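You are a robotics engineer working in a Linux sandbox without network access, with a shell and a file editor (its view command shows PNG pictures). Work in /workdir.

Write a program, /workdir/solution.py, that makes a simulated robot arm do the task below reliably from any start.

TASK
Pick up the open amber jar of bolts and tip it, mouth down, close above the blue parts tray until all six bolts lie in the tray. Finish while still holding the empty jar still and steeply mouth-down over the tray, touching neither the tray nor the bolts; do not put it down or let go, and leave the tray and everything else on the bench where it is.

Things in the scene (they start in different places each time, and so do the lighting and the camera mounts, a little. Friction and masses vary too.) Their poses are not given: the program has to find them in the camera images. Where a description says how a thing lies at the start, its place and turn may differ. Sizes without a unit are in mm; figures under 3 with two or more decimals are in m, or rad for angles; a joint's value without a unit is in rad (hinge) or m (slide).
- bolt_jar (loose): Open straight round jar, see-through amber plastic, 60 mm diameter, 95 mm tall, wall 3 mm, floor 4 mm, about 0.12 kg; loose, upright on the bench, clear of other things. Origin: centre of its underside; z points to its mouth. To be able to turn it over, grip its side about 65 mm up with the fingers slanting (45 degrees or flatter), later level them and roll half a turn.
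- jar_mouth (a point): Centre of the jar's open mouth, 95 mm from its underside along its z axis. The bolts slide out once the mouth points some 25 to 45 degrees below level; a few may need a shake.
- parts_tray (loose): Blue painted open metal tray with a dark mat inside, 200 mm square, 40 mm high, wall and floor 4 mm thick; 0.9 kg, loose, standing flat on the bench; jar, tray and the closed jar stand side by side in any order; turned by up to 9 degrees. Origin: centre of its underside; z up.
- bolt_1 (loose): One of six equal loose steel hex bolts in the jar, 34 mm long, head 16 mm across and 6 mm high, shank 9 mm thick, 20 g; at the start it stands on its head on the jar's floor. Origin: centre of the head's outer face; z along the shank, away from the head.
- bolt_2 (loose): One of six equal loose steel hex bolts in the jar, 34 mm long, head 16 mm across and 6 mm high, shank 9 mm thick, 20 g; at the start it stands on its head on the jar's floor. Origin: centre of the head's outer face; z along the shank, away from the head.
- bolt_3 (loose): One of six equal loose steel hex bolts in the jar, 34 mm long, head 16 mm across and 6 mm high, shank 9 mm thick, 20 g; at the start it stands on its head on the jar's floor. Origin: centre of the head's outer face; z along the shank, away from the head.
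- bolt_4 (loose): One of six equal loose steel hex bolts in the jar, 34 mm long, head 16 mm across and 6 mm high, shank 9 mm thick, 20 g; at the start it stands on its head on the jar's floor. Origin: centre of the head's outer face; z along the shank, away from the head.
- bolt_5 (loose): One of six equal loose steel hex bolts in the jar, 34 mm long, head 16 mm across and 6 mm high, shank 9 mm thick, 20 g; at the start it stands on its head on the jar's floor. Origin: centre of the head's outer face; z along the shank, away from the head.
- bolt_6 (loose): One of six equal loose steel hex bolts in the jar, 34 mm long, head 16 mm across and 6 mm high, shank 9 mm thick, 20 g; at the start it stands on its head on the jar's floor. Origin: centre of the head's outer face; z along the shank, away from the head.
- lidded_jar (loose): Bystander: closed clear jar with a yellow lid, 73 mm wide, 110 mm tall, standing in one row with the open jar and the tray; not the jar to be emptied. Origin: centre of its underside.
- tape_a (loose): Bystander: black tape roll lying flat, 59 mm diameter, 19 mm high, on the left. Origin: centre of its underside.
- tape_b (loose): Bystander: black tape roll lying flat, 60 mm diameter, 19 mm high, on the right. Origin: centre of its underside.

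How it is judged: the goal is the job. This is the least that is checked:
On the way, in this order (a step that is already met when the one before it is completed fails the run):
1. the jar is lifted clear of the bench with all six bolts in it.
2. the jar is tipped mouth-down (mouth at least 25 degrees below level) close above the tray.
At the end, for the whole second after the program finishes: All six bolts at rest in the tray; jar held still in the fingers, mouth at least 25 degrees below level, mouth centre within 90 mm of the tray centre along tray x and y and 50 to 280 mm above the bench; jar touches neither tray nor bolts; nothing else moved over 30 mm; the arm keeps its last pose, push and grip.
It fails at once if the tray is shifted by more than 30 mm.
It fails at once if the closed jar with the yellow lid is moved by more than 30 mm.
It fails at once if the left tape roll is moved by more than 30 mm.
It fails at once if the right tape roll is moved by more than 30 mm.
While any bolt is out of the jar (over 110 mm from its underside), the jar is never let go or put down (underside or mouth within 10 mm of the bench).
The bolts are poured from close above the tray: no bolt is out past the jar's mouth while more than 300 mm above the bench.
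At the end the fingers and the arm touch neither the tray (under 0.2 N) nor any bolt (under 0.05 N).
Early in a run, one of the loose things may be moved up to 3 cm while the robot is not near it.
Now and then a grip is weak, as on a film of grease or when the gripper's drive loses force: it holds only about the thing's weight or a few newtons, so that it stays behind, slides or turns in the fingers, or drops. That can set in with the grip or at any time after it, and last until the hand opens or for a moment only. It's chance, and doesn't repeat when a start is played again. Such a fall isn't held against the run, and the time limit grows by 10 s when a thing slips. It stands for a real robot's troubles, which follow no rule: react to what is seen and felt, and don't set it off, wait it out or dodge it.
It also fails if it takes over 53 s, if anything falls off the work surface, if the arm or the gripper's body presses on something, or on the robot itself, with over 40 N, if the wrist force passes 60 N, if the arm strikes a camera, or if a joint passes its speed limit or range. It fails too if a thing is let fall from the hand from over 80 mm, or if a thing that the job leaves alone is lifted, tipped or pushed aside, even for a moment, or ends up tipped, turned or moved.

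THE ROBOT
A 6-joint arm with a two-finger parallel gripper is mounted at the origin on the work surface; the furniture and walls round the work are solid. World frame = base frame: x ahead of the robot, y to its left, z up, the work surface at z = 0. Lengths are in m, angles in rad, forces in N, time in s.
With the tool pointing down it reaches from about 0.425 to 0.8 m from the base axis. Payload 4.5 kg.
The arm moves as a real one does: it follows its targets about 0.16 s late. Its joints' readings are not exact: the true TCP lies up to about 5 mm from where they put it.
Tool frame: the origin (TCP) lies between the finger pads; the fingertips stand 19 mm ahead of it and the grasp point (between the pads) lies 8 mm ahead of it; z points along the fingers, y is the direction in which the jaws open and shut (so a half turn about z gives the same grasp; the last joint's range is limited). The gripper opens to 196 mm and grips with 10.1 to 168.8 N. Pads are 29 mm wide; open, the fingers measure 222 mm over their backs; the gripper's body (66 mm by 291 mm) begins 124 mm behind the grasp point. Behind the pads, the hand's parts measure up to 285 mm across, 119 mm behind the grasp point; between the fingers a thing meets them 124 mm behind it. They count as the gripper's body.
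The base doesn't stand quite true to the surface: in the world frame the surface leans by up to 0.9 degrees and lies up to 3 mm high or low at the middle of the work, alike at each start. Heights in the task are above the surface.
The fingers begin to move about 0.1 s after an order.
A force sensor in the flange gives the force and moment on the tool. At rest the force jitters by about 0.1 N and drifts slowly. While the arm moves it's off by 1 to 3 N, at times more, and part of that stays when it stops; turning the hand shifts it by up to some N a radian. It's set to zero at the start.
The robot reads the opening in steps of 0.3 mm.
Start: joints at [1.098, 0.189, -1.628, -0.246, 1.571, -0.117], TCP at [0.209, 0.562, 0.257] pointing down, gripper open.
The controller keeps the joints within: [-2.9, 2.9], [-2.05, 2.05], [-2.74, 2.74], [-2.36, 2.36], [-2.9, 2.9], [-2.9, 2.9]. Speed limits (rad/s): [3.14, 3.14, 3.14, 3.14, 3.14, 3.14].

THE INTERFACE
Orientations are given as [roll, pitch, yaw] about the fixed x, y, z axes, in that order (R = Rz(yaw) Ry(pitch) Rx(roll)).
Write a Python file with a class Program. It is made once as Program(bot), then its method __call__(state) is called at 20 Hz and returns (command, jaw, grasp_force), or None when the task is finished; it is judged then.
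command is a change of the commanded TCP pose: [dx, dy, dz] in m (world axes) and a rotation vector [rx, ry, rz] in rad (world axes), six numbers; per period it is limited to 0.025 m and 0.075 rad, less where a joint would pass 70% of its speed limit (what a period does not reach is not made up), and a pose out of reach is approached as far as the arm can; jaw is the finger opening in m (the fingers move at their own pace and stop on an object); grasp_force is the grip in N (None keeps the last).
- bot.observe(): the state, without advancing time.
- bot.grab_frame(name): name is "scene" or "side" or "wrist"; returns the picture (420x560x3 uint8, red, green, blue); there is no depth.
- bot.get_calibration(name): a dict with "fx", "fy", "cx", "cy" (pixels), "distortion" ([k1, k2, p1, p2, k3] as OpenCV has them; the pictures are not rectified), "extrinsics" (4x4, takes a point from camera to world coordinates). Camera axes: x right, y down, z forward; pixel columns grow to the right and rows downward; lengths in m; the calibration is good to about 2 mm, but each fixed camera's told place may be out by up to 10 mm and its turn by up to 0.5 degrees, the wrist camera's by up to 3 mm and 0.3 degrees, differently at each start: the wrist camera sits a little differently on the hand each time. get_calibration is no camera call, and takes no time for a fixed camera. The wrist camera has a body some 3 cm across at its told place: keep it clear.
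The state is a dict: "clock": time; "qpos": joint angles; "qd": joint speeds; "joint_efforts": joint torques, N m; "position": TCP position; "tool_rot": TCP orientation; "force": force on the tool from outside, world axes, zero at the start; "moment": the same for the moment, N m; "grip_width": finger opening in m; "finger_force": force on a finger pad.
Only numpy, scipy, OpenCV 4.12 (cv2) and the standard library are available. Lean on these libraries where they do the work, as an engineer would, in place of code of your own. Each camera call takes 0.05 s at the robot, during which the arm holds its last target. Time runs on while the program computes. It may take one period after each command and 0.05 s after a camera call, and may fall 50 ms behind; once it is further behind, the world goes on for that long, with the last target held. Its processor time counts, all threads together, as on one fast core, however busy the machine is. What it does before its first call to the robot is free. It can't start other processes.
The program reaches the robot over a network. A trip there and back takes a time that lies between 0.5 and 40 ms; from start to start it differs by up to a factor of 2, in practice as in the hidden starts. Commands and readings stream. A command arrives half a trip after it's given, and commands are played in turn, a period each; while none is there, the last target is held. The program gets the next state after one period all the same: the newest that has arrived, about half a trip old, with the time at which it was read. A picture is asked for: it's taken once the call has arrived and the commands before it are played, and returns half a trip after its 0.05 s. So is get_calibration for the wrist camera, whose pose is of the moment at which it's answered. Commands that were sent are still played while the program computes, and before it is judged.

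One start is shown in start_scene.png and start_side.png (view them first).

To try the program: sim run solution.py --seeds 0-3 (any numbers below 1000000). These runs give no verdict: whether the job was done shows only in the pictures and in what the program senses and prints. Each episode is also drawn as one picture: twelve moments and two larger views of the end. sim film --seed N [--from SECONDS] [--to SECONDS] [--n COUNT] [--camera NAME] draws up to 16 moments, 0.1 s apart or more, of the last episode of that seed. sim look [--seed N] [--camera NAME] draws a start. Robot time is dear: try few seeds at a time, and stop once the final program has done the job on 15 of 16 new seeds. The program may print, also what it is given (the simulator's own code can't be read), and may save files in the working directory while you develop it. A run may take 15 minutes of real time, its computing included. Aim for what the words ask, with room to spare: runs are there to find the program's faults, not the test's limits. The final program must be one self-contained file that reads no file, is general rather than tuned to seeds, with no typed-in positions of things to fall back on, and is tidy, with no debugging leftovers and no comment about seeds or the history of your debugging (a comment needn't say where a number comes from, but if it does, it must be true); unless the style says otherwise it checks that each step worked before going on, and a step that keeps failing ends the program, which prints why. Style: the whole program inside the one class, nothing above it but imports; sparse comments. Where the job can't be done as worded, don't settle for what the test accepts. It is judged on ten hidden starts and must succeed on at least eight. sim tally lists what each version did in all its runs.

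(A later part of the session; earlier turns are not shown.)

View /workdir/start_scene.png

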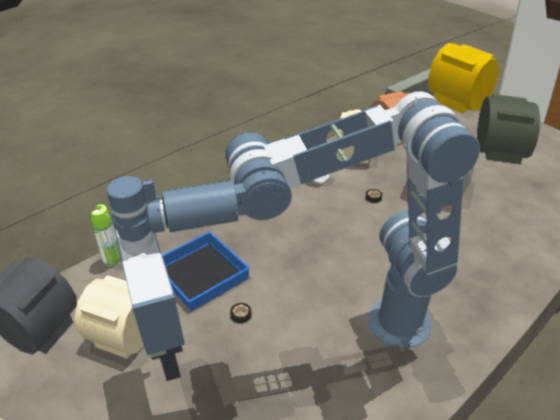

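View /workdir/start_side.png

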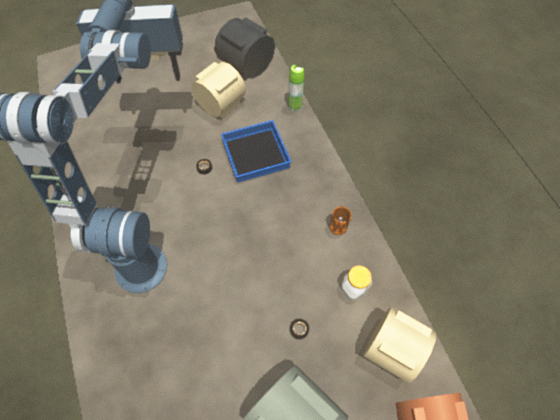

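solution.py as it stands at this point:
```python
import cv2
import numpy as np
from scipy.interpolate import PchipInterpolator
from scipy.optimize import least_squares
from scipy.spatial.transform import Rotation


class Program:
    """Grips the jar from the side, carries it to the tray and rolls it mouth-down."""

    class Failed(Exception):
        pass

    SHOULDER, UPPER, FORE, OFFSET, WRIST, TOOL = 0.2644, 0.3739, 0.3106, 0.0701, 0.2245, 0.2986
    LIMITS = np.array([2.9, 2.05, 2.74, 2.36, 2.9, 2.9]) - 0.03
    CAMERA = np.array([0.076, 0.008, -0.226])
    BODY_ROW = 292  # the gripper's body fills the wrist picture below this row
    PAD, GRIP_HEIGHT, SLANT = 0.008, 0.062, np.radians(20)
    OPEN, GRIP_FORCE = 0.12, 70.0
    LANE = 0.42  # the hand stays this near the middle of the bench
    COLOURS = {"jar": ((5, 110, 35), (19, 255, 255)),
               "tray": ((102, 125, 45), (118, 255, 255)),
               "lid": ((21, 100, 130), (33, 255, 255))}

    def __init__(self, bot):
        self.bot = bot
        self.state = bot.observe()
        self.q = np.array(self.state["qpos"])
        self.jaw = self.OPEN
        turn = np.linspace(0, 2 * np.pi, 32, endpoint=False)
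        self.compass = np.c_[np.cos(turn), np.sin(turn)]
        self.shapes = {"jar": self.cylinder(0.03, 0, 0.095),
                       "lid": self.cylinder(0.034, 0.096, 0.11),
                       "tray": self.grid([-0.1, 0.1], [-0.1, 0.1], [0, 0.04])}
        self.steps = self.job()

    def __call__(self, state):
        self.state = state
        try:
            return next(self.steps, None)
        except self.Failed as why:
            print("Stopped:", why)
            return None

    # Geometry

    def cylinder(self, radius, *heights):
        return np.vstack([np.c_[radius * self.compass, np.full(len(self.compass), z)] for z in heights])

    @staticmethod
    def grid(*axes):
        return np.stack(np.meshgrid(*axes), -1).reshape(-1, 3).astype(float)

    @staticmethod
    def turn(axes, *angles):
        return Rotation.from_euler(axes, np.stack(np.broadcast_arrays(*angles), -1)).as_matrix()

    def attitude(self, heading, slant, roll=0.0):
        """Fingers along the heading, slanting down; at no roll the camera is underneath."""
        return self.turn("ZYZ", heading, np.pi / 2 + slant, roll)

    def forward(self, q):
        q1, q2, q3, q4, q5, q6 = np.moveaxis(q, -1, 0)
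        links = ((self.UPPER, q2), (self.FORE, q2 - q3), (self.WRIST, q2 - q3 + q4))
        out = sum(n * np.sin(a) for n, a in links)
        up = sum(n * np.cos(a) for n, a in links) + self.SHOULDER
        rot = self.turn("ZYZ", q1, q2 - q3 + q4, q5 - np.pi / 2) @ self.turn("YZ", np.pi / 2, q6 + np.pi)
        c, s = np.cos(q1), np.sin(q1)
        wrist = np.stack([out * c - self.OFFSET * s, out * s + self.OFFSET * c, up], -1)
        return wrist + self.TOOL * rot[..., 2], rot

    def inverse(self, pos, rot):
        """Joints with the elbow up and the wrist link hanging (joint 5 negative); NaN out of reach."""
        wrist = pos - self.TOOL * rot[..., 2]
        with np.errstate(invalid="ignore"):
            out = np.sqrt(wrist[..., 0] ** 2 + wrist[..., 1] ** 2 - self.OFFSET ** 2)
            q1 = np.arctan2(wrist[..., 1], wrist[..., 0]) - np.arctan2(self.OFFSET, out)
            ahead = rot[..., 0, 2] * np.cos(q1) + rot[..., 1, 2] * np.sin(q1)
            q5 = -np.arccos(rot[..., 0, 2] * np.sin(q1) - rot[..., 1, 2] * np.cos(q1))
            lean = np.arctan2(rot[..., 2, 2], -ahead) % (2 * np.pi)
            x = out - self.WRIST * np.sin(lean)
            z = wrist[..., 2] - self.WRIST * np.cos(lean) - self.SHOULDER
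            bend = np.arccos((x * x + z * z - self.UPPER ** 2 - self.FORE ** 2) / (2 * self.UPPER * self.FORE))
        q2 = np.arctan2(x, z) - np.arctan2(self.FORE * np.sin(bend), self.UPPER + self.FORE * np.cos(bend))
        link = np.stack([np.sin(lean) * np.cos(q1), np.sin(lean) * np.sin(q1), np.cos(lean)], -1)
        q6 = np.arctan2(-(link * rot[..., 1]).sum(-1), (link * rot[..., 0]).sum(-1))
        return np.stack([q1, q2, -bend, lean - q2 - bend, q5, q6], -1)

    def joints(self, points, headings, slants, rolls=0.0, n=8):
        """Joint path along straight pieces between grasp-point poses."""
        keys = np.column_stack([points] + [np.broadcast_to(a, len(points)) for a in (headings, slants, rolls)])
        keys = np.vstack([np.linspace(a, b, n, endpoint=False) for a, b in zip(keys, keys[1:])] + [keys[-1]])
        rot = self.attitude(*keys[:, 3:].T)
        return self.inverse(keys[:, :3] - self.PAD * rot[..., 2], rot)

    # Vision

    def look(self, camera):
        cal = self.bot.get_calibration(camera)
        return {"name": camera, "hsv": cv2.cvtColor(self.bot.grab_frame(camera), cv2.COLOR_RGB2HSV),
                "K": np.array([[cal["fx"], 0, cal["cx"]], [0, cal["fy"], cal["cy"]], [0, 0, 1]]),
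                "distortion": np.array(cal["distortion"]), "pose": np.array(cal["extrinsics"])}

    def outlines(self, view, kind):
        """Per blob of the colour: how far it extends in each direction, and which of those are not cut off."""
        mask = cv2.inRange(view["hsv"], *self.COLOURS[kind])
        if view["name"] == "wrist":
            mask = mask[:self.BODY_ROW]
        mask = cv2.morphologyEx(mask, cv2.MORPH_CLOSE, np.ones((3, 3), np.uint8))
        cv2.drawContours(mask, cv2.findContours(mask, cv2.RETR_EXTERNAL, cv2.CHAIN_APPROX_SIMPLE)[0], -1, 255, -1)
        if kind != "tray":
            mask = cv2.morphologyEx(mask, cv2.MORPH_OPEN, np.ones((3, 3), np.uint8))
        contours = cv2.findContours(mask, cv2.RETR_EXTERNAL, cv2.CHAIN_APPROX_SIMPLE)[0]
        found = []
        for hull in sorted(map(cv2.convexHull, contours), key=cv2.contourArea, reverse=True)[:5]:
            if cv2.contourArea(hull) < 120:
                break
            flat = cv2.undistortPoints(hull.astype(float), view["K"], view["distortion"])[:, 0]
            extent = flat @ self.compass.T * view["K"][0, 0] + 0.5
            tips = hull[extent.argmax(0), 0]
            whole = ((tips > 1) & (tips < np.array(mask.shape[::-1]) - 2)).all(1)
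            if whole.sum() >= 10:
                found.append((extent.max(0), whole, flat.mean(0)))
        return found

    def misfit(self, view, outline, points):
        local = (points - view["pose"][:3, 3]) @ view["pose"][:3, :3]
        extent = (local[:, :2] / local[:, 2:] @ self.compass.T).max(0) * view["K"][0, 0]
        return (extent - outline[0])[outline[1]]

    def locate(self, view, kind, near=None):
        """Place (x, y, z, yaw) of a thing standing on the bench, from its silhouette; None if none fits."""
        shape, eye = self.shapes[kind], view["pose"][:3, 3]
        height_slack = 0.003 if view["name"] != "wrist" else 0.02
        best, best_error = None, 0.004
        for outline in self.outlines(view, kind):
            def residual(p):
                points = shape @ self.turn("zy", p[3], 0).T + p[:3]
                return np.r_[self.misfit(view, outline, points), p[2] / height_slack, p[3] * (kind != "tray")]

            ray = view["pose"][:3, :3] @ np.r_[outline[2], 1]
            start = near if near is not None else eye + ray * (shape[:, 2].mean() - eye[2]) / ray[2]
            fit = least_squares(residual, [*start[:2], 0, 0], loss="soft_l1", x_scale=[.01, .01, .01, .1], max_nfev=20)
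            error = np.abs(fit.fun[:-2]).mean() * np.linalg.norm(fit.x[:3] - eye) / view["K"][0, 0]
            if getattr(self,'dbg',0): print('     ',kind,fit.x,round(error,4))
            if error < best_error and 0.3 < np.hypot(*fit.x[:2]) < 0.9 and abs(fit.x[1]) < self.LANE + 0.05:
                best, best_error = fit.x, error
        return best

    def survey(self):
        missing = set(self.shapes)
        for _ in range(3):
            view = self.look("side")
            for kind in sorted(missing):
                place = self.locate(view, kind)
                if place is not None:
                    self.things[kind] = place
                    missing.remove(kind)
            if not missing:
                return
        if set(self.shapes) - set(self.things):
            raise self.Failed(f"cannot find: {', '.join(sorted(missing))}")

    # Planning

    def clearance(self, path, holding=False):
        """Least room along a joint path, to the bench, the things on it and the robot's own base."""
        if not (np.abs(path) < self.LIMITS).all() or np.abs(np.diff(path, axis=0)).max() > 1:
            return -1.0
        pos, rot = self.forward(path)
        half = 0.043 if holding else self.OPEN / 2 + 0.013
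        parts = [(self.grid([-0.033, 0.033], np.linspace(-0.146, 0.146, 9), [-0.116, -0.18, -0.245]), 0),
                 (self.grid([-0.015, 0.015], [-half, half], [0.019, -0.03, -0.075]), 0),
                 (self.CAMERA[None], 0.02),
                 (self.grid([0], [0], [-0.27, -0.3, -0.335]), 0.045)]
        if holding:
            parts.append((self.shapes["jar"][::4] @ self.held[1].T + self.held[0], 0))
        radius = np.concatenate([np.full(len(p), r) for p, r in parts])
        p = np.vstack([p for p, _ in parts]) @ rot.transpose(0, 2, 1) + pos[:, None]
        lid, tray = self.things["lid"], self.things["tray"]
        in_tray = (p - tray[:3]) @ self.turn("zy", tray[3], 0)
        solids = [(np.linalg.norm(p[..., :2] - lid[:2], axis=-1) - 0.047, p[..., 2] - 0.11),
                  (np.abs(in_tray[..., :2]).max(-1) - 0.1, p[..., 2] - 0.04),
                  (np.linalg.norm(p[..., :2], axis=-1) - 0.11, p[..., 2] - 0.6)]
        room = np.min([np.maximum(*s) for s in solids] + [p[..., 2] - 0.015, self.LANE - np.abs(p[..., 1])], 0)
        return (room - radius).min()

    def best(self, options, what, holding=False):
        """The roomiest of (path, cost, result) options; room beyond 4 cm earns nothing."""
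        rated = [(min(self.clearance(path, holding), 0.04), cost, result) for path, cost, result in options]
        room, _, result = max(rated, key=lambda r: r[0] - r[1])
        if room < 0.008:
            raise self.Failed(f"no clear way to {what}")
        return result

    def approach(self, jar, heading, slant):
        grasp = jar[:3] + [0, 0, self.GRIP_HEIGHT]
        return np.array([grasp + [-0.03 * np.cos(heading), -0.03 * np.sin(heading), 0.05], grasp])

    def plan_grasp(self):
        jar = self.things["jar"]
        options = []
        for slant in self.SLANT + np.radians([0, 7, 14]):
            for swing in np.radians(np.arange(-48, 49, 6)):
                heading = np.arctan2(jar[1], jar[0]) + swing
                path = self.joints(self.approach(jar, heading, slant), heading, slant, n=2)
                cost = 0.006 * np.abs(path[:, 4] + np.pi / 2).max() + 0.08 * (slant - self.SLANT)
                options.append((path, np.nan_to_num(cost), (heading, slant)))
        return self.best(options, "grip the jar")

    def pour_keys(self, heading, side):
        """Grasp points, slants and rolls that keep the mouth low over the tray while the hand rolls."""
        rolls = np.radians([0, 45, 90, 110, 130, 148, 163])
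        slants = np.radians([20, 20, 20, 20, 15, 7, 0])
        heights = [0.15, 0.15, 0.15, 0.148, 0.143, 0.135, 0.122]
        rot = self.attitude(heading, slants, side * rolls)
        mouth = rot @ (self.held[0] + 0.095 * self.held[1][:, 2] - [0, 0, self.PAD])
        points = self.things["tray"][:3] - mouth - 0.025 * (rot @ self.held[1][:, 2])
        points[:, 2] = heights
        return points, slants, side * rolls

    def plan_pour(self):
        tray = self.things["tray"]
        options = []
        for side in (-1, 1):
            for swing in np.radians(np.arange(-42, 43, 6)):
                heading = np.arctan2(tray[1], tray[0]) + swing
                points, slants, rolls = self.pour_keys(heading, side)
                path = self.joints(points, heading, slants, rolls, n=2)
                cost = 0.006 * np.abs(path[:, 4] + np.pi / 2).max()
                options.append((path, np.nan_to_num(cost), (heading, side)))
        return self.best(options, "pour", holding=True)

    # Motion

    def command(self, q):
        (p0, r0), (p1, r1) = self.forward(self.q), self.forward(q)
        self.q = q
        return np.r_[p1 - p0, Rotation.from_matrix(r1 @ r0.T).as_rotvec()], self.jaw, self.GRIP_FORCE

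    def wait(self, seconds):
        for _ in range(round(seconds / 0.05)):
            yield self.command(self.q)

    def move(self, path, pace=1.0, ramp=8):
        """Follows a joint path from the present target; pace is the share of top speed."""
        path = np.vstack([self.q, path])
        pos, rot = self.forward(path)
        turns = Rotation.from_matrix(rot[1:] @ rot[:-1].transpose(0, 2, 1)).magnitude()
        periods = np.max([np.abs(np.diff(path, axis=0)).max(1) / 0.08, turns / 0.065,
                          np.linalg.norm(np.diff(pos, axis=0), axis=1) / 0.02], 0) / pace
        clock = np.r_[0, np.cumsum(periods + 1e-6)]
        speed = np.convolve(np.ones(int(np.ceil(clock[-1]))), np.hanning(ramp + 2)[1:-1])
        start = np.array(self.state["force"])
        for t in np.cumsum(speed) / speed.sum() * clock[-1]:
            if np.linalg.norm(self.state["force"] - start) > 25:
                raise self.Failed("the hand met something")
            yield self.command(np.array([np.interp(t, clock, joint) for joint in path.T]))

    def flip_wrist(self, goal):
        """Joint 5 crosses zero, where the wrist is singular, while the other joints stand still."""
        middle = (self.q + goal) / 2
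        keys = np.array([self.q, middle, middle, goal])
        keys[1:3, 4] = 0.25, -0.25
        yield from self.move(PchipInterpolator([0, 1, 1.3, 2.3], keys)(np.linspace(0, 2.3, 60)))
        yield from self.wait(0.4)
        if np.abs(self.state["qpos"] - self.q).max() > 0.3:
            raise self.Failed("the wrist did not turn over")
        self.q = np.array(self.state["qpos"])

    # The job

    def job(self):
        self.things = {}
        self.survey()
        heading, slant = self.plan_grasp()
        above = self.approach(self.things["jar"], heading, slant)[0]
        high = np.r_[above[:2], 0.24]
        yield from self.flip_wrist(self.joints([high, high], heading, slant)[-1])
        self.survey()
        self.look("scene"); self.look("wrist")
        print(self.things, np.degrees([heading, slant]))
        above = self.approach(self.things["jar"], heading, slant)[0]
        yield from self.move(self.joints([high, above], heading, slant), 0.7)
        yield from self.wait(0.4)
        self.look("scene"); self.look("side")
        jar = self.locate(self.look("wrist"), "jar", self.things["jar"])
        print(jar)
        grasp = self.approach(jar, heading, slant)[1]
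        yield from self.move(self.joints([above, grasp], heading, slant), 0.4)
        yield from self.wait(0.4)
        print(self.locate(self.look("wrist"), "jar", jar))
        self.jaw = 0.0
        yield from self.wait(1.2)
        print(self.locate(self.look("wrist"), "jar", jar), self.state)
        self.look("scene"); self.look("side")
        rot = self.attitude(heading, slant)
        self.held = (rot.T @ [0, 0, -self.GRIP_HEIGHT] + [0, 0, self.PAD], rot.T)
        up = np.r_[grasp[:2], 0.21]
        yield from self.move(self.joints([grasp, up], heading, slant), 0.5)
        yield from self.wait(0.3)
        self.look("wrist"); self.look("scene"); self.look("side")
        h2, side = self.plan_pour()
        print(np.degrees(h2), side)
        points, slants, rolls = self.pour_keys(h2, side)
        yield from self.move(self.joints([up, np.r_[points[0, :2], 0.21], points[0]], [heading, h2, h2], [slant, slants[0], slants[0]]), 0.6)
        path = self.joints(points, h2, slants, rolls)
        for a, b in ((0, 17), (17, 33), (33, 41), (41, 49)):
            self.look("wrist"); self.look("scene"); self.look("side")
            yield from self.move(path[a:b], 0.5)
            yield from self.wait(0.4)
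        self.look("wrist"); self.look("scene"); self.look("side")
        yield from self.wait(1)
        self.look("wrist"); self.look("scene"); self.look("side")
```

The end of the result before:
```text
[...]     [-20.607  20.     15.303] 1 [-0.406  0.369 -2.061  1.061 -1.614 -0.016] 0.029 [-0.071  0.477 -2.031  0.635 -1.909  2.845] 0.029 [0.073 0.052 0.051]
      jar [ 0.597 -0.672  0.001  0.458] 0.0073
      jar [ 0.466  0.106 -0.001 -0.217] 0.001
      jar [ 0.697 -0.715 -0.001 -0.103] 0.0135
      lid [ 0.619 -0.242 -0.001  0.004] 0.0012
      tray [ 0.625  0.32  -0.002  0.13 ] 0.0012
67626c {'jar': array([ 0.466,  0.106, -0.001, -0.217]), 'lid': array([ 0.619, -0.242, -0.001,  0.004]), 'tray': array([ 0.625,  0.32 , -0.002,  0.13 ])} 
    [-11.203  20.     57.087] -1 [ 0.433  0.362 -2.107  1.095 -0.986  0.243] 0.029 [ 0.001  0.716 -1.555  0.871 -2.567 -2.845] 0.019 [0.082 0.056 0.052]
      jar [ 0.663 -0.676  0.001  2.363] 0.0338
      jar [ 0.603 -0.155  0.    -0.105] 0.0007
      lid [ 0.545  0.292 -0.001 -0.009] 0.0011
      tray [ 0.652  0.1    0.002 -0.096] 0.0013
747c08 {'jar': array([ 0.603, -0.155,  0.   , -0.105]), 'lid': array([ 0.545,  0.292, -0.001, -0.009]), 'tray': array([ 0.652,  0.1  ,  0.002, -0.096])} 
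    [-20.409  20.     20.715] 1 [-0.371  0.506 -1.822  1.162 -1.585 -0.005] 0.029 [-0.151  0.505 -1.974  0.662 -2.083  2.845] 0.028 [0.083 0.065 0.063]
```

```bash
cd /workdir; sed -i '/dbg/d; s/LANE = 0.42/LANE = 0.44/; s/self.LANE + 0.05/self.LANE/' solution.py; cat solution.py tail.py > dev.py; sim run dev.py --seeds 0
```

```text
seed 0: ran (24.44 s)
  peaks (forces smoothed over 0.04 s; joint_speed as a share of its limit): {'wrist_N': 4.24, 'joint_speed': 0.44}
  printed:
    id bffe50
    {'jar': array([ 5.07726849e-01,  5.20192254e-02, -1.12973032e-04,  3.03691183e-01]), 'lid': array([ 0.63574019, -0.27058301, -0.00098579,  0.51688513]), 'tray': array([0.60161346, 0.32071581, 0.00127153, 0.07048821])} [-12.12130593  20.        ]
    [0.51348902 0.04540956 0.00340584 0.05705012]
    [0.51629071 0.04565712 0.00260459 0.02178009]
    [ 0.51943822  0.0445191   0.00117393 -0.04638191] {'clock': 8.1917, 'qpos': array([ 0.14947881,  0.34271198, -2.0963792 ,  1.07418038, -1.23210336,
            0.12863018]), 'qd': array([ 2.37850825e-04, -2.69517783e-04,  9.78623925e-05, -4.91484070e-04,
           -2.93023776e-04,  3.86209464e-05]), 'joint_efforts': array([ -2.67646248, -23.45941642,  15.91731548,  -0.84754995,
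             0.13869941,  -0.23814141]), 'position': array([0.50588069, 0.04671349, 0.06813055]), 'tool_rot': array([-3.14114179,  1.22116882,  2.93008063]), 'force': array([-3.35800555, -6.91699735, -5.34728064]), 'moment': array([ 0.51247816,  2.6781113 , -0.28211565]), 'finger_force': 69.95139502601887, 'grip_width': 0.06002300000000001}
    58.061756270522075 -1
seed 0 drawn, picture: /workdir/pics/film_16_0.png
1 run
```

View /workdir/pics/film_16_0.png

```bash
cd /workdir; cat > show.py <<'E'
import pickle,sys,numpy as np,cv2
V,S=pickle.load(open(f'data/run_{sys.argv[1]}.pkl','rb'))
cams=sys.argv[2].split(','); 
ims=[]
for i,v in enumerate(V):
    if v['name'] in cams:
        im=cv2.cvtColor(v['hsv'],cv2.COLOR_HSV2BGR); cv2.putText(im,f"{i} t={v['state']['clock']:.1f}",(5,410),0,.7,(255,255,255),2); ims.append(im)
if len(sys.argv)>3: ims=eval('ims['+sys.argv[3]+']')
while len(ims)%4: ims.append(ims[0]*0)
cv2.imwrite(f'pics/s_{cams[0]}.png',np.vstack([np.hstack(ims[i:i+4]) for i in range(0,len(ims),4)]))
E
python3 show.py bffe50 wrist; python3 show.py bffe50 scene;python3 show.py bffe50 side
python3 - <<'E'
import pickle,numpy as np
np.set_printoptions(precision=3,suppress=True,linewidth=200)
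V,S=pickle.load(open(f'data/run_bffe50.pkl','rb'))
for s in S[::8]: print(round(s['clock'],2),s['qpos']-s['qc'],s['force'],s['moment'],round(s['grip_width'],4),round(s['finger_force'],1))
E
```

View /workdir/pics/s_wrist.png

View /workdir/pics/s_scene.png

View /workdir/pics/s_side.png

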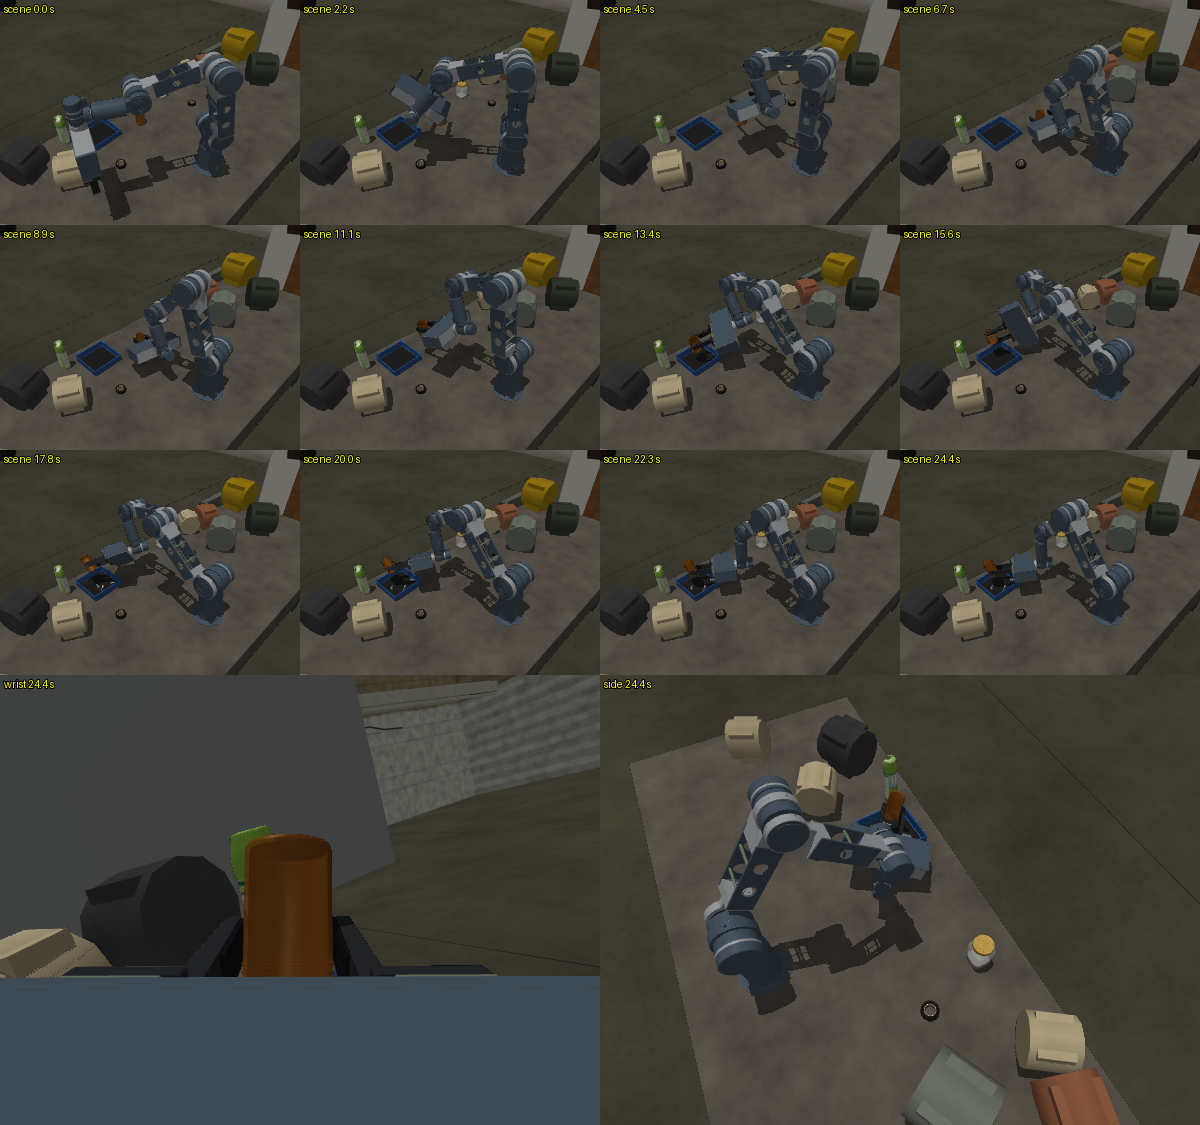

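```text
0.0 [ 0.     0.     0.    -0.001  0.001 -0.   ] [0. 0. 0.] [-0.    -0.001  0.   ] 0.1966 0.0
0.47 [ 0.062  0.013  0.016 -0.137  0.093 -0.02 ] [-0.969  2.068  0.805] [ 0.365  0.133 -0.004] 0.1468 0.0
0.87 [ 0.071  0.015  0.018 -0.157  0.134 -0.023] [ 0.5   -1.154 -3.566] [ 0.995 -0.056  0.009] 0.12 0.0
1.27 [ 0.072  0.015  0.019 -0.159  0.194 -0.024] [ 0.514 -1.355 -4.545] [ 1.82  -0.051  0.022] 0.12 0.0
1.67 [ 0.048  0.009  0.013 -0.106  0.31  -0.017] [ 1.54  -6.144 -5.457] [ 2.454  0.331 -0.068] 0.12 0.0
2.07 [ 0.001 -0.004 -0.007 -0.016  0.301 -0.011] [ 1.238 -7.221 -5.829] [ 2.382  1.326 -0.099] 0.12 0.0
2.47 [ 0.056  0.007  0.007 -0.126  0.345 -0.026] [ 1.76  -3.547 -4.139] [1.608 2.109 0.061] 0.12 0.0
2.87 [ 0.132  0.026  0.025 -0.276  0.215 -0.042] [ 2.293 -6.282 -4.46 ] [ 0.64   2.684 -0.008] 0.12 0.0
3.27 [ 0.095  0.02   0.013 -0.184  0.086 -0.022] [-0.754 -7.702 -5.138] [ 0.462  2.854 -0.27 ] 0.12 0.0
3.67 [ 0.019  0.006 -0.006 -0.01   0.038  0.007] [-3.098 -7.268 -5.93 ] [ 0.55   2.666 -0.256] 0.12 0.0
4.37 [ 0.015 -0.007  0.027  0.04   0.034  0.008] [-3.13  -6.603 -5.963] [ 0.558  2.65  -0.211] 0.12 0.0
4.77 [ 0.    -0.093  0.113  0.205  0.001  0.001] [-4.299 -8.817 -4.677] [ 0.493  2.626 -0.215] 0.12 0.0
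5.17 [-0.001 -0.006  0.004  0.011 -0.     0.001] [-3.632 -8.126 -6.658] [ 0.504  2.729 -0.233] 0.12 0.0
5.87 [ 0.01  -0.017  0.     0.02   0.01   0.004] [-3.074 -7.175 -4.955] [ 0.494  2.631 -0.225] 0.12 0.0
6.27 [ 0.036 -0.07  -0.01   0.067  0.034  0.014] [-4.606 -7.701 -5.441] [ 0.496  2.673 -0.224] 0.12 0.0
6.67 [ 0.    -0.002 -0.001  0.002  0.001  0.   ] [-2.859 -7.053 -5.714] [ 0.506  2.666 -0.221] 0.12 0.0
7.19 [-0.    -0.    -0.     0.001  0.     0.   ] [-3.275 -6.695 -5.308] [ 0.5    2.654 -0.204] 0.1126 0.0
7.59 [-0.    -0.    -0.     0.001 -0.     0.   ] [-3.461 -6.986 -5.577] [ 0.514  2.678 -0.276] 0.06 70.0
7.99 [-0.    -0.    -0.     0.001 -0.     0.   ] [-3.439 -7.107 -5.65 ] [ 0.515  2.679 -0.286] 0.06 70.0
8.69 [-0.     0.036 -0.019 -0.054 -0.     0.   ] [-2.957 -6.717 -8.601] [ 0.643  3.307 -0.196] 0.06 69.9
9.09 [-0.     0.078 -0.076 -0.153 -0.     0.   ] [-3.994 -8.005 -7.646] [ 0.632  3.251 -0.2  ] 0.06 69.9
9.49 [-0.     0.027 -0.049 -0.074 -0.     0.   ] [-3.992 -6.826 -6.487] [ 0.604  3.079 -0.201] 0.06 69.9
9.89 [-0.     0.001 -0.001 -0.     0.001  0.   ] [-3.254 -7.323 -8.202] [ 0.61   3.22  -0.225] 0.06 69.9
10.58 [ 0.042 -0.002 -0.005  0.011  0.187  0.071] [-3.342 -8.322 -7.075] [ 0.395  3.255 -0.317] 0.06 69.9
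10.98 [ 0.04  -0.064 -0.07  -0.021  0.208  0.079] [-2.304 -8.475 -7.86 ] [-0.517  3.266 -0.222] 0.06 69.9
11.38 [ 0.012 -0.125 -0.159 -0.077  0.179  0.087] [-2.655 -9.102 -8.049] [-1.488  2.991 -0.203] 0.06 69.9
11.78 [-0.011 -0.149 -0.221 -0.132  0.117  0.084] [-0.925 -9.902 -7.459] [-2.319  2.426 -0.206] 0.06 69.9
12.18 [-0.008 -0.08  -0.033  0.018  0.038  0.033] [ 0.114 -8.075 -5.733] [-2.602  1.768 -0.192] 0.06 69.9
12.88 [-0.    -0.002 -0.002 -0.     0.001  0.004] [-1.001 -7.98  -7.393] [-2.881  1.76  -0.136] 0.06 69.9
13.28 [ 0.007 -0.023 -0.042 -0.024  0.006  0.142] [-1.415 -8.434 -8.337] [-2.865  1.782 -0.122] 0.06 69.9
13.68 [ 0.007 -0.026 -0.05  -0.028  0.006  0.154] [ 0.803 -8.622 -7.195] [-2.846  1.759 -0.176] 0.06 69.9
14.08 [ 0.007 -0.029 -0.056 -0.032  0.006  0.154] [ 1.325 -8.777 -5.054] [-2.8    1.741 -0.234] 0.06 70.0
14.48 [ 0.    -0.018 -0.038 -0.019  0.     0.148] [ 2.46  -9.139 -5.034] [-2.8    1.787 -0.204] 0.06 70.0
14.88 [-0.002 -0.019 -0.039 -0.02  -0.002  0.148] [  3.076 -10.422  -4.557] [-2.706  1.698 -0.289] 0.06 70.0
15.28 [-0.002 -0.021 -0.043 -0.023 -0.002  0.147] [ 4.239 -8.918 -2.359] [-2.658  1.681 -0.281] 0.06 70.0
15.68 [-0.001 -0.006 -0.013 -0.008 -0.002  0.02 ] [ 5.216 -8.759 -1.271] [-2.622  1.637 -0.277] 0.06 70.0
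16.38 [-0.001 -0.003 -0.007 -0.005 -0.     0.005] [ 4.129 -8.527 -0.746] [-2.603  1.665 -0.254] 0.06 70.0
16.78 [-0.006 -0.002 -0.003  0.002 -0.005  0.133] [ 4.218 -8.706 -0.239] [-2.588  1.657 -0.299] 0.06 70.0
17.18 [-0.002  0.046  0.104  0.1    0.011  0.113] [ 3.798 -7.536  1.849] [-2.445  1.545 -0.239] 0.06 70.0
17.58 [-0.001  0.041  0.095  0.101  0.012  0.079] [ 4.071 -7.012  2.72 ] [-2.364  1.47  -0.22 ] 0.06 70.0
17.98 [-0.001  0.    -0.001 -0.     0.     0.003] [ 3.177 -6.833  4.125] [-2.297  1.436 -0.18 ] 0.06 70.0
18.68 [0.001 0.021 0.051 0.057 0.007 0.017] [ 3.489 -6.938  4.444] [-2.275  1.434 -0.201] 0.06 70.0
19.08 [0.002 0.052 0.14  0.171 0.015 0.041] [ 2.35  -6.88   4.112] [-2.292  1.447 -0.165] 0.06 70.0
19.48 [0.001 0.009 0.025 0.035 0.001 0.009] [ 1.443 -6.445  4.813] [-2.326  1.483 -0.1  ] 0.06 70.0
19.88 [-0.    -0.001 -0.002 -0.002 -0.001  0.001] [ 1.736 -6.132  5.753] [-2.295  1.468 -0.105] 0.06 70.0
20.58 [-0.     0.03   0.111  0.157  0.005  0.024] [ 2.2   -6.341  6.277] [-2.255  1.441 -0.126] 0.06 70.0
20.98 [-0.002  0.012  0.074  0.118 -0.001  0.017] [ 0.31  -7.076  5.92 ] [-2.301  1.48  -0.039] 0.06 70.0
21.38 [-0.001 -0.    -0.001 -0.001 -0.001  0.001] [-0.189 -5.817  6.129] [-2.285  1.466 -0.034] 0.06 70.0
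22.07 [-0.001 -0.001 -0.003 -0.003 -0.001  0.001] [-0.085 -5.941  6.055] [-2.297  1.469 -0.029] 0.06 70.0
22.48 [-0.001 -0.001 -0.003 -0.003 -0.001  0.001] [ 0.396 -5.9    6.152] [-2.294  1.464 -0.037] 0.06 70.0
```

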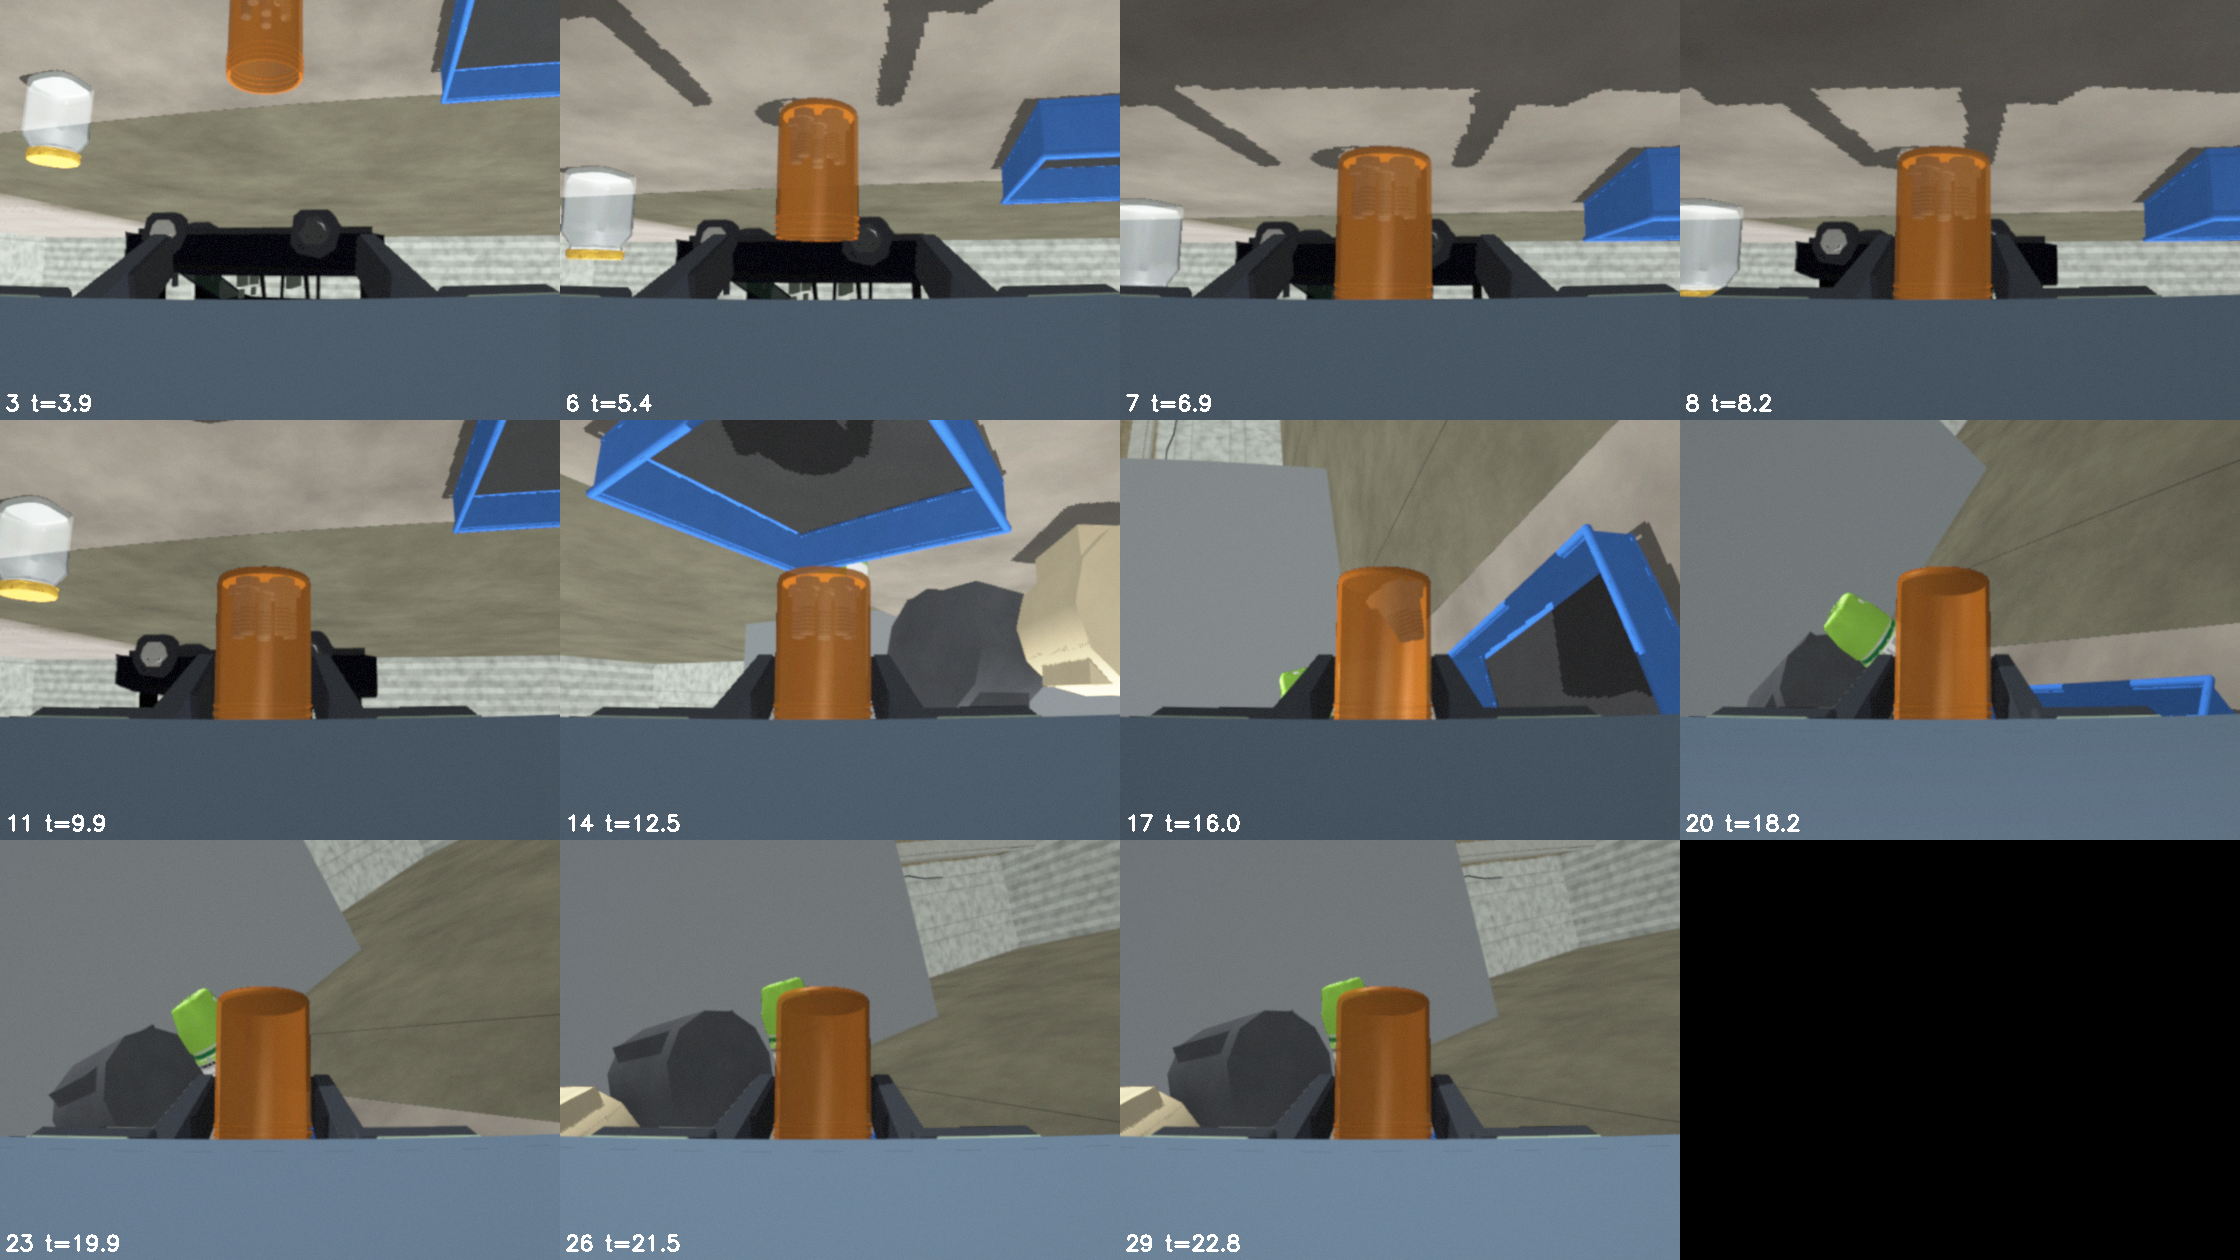

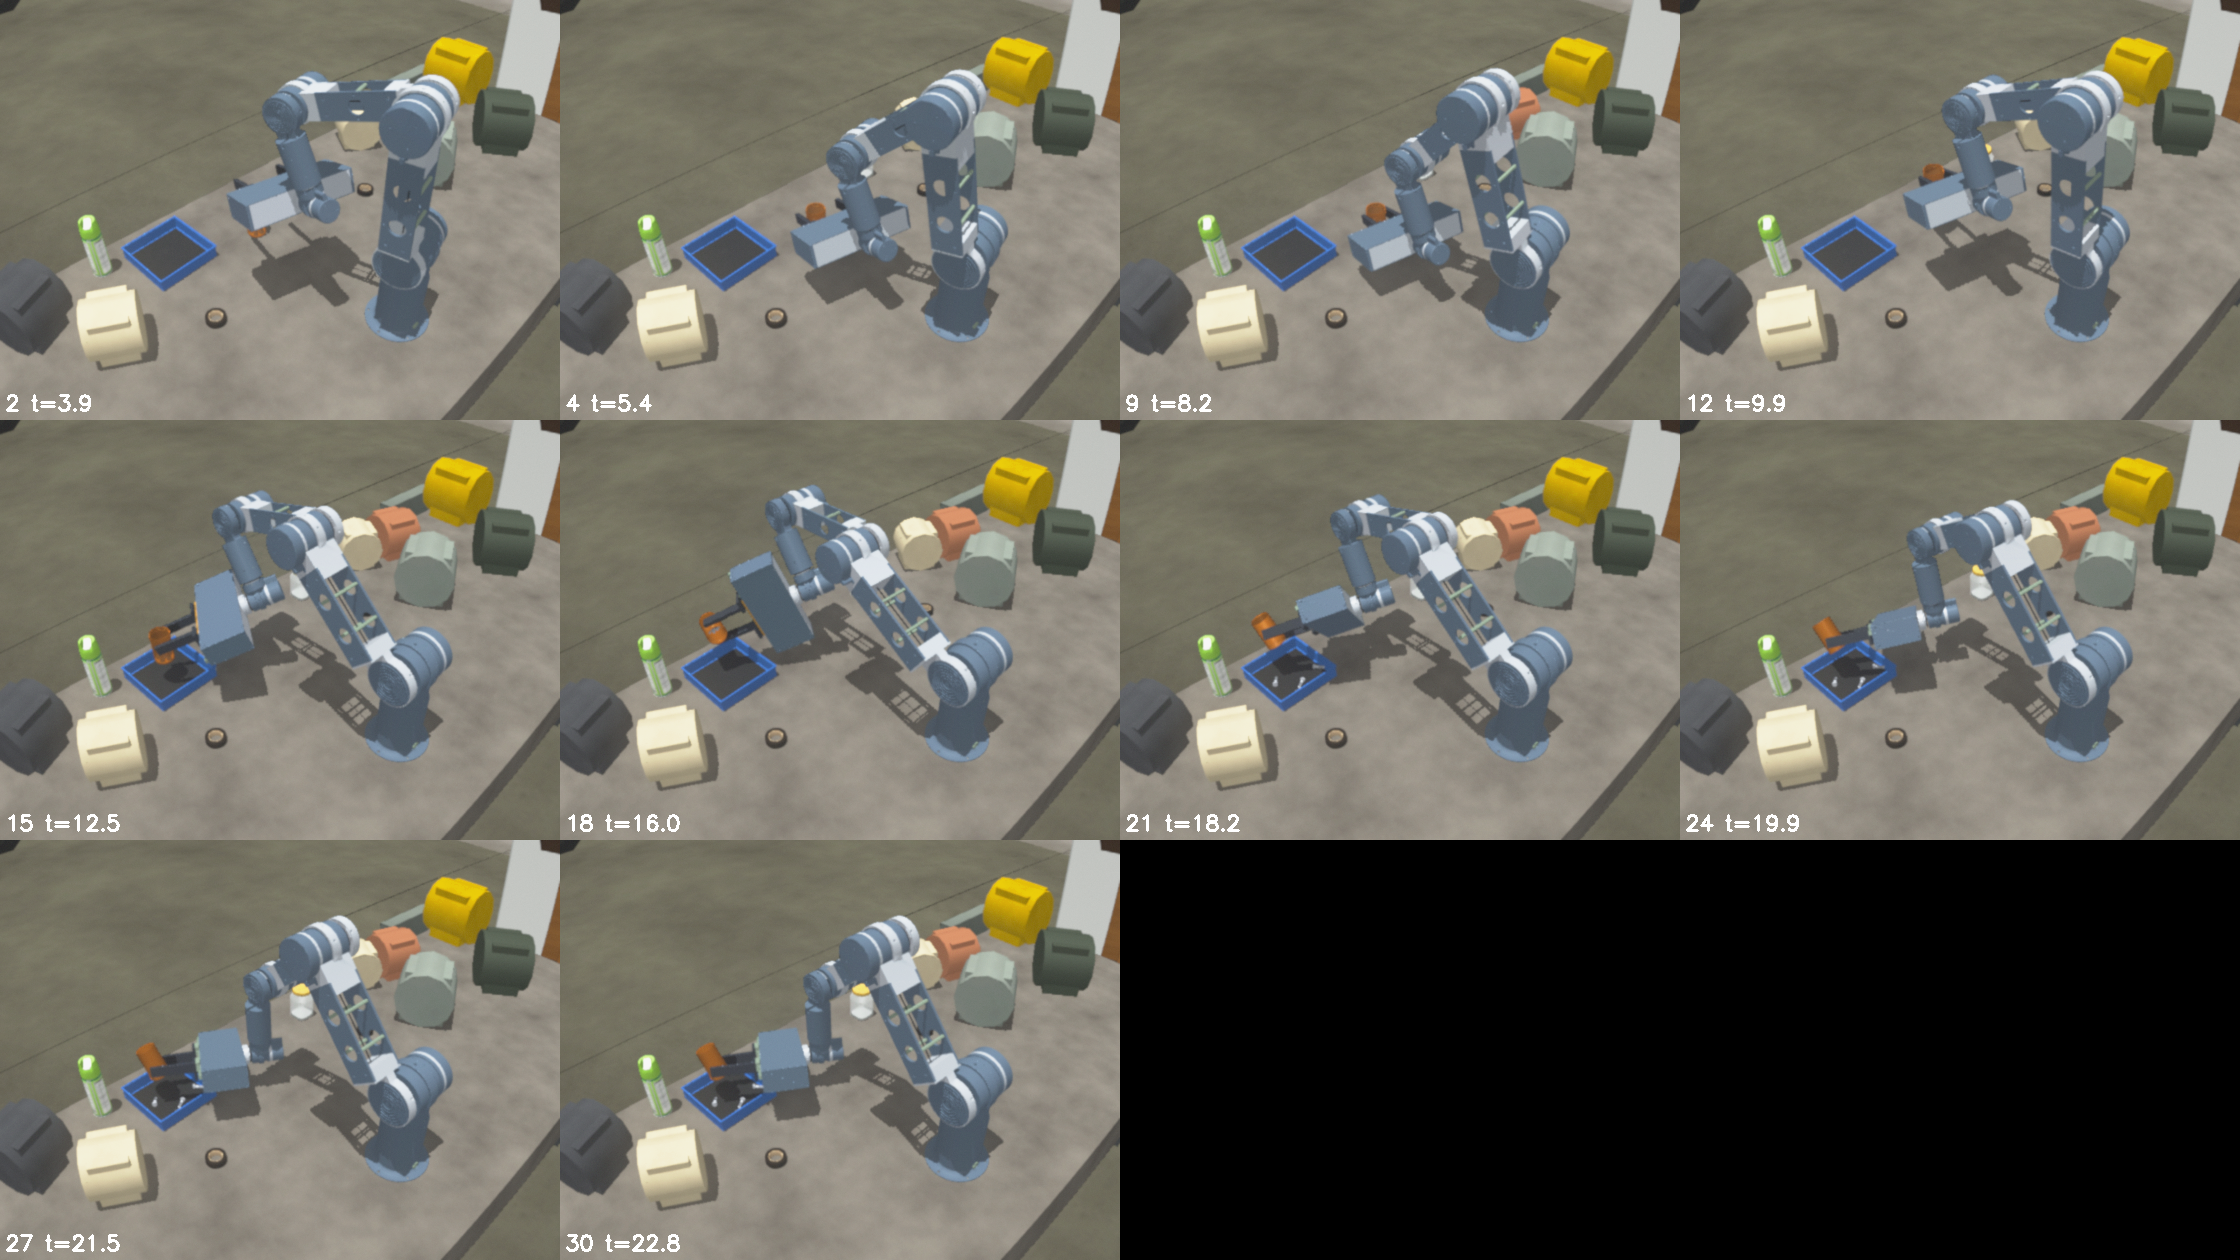

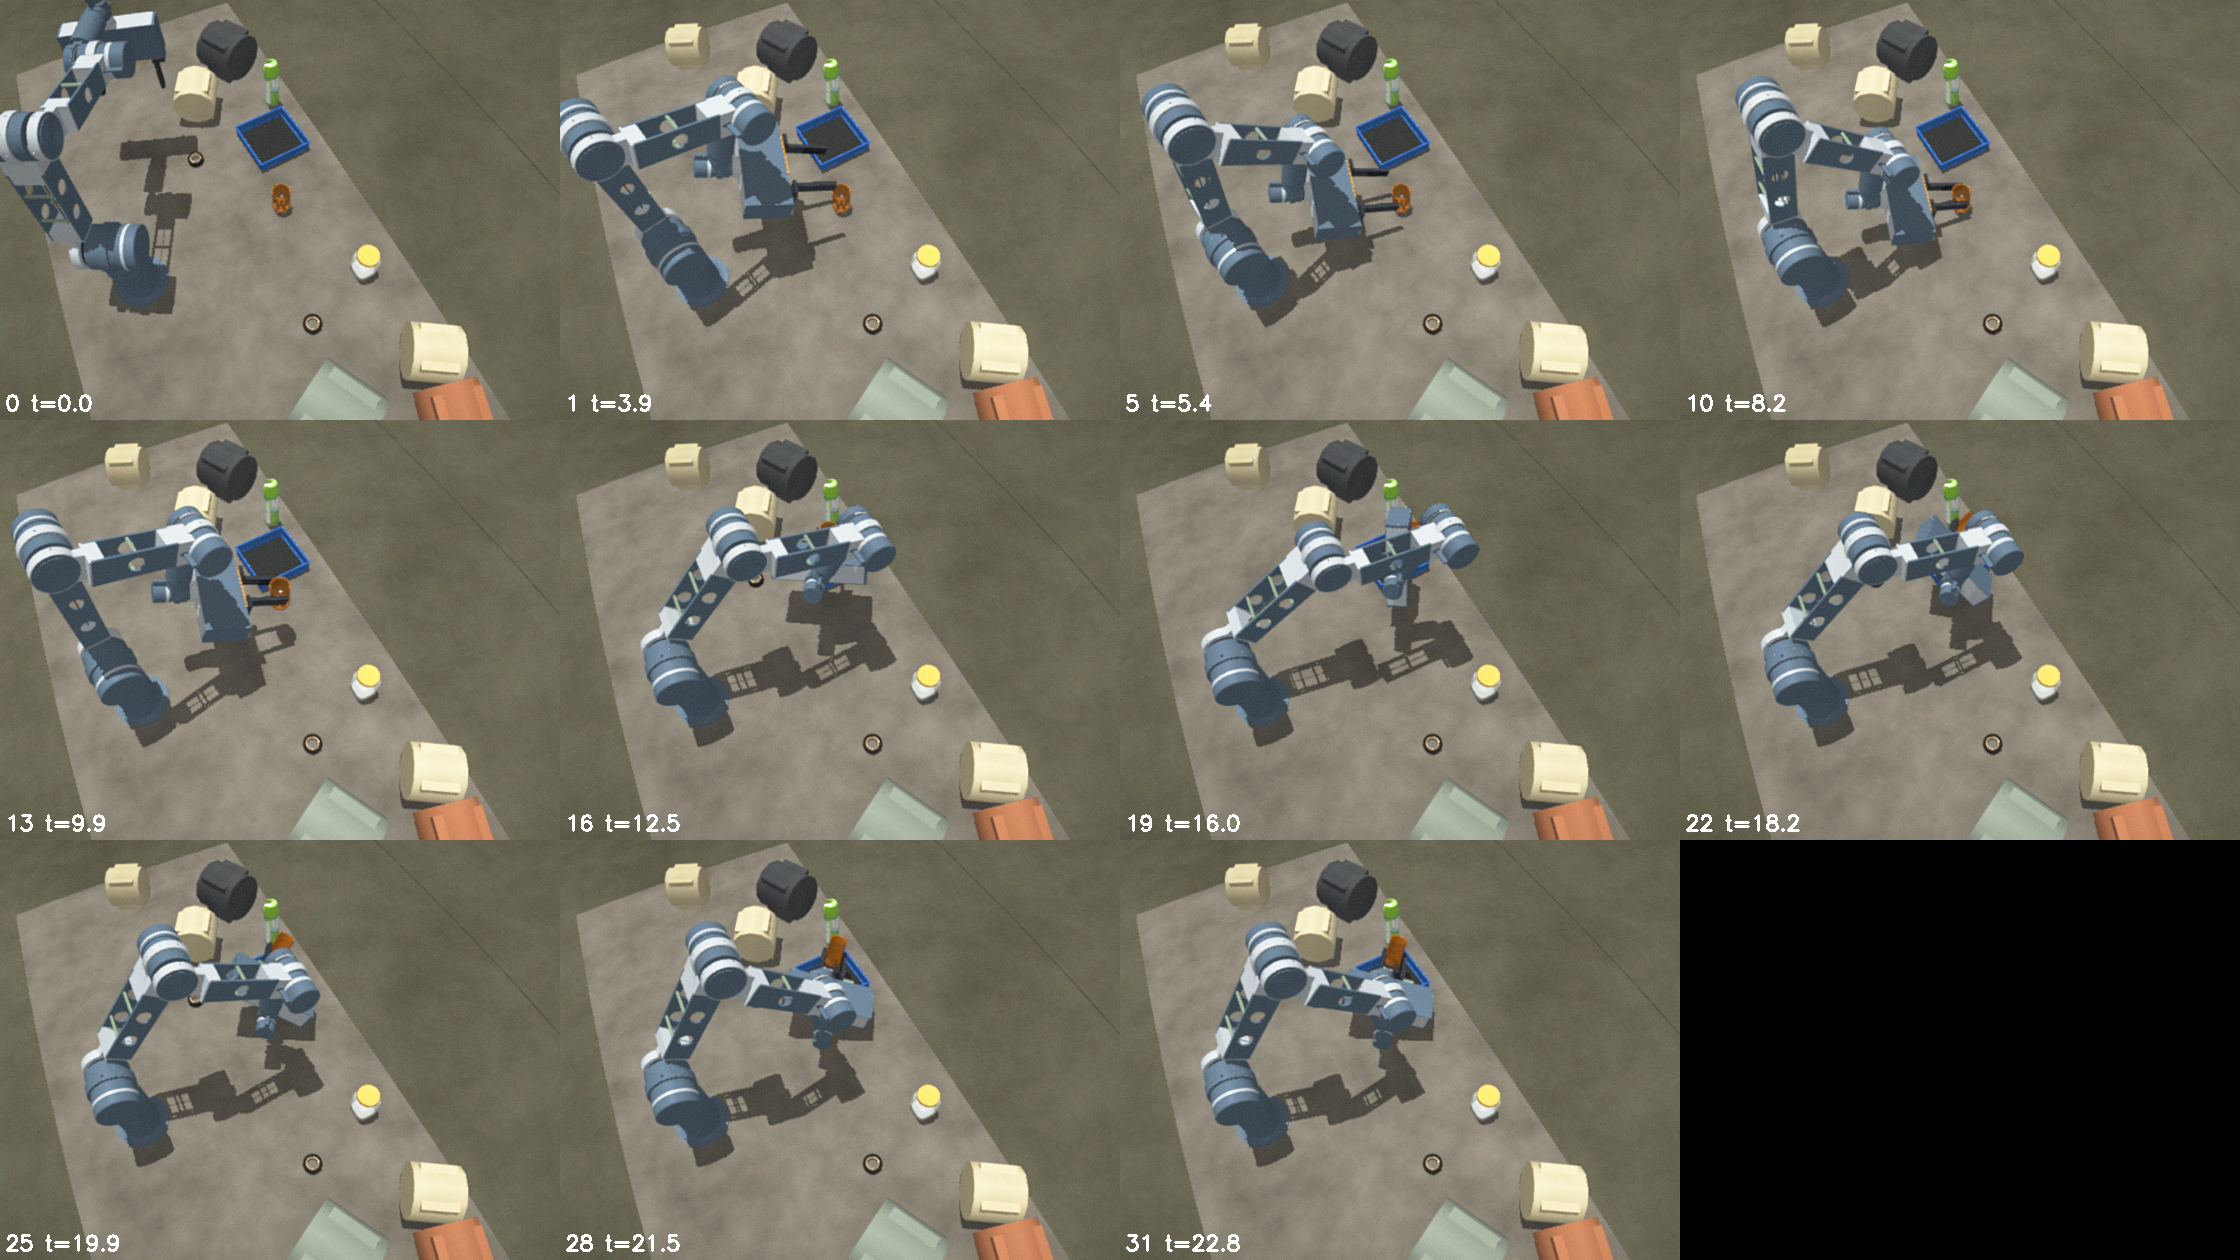

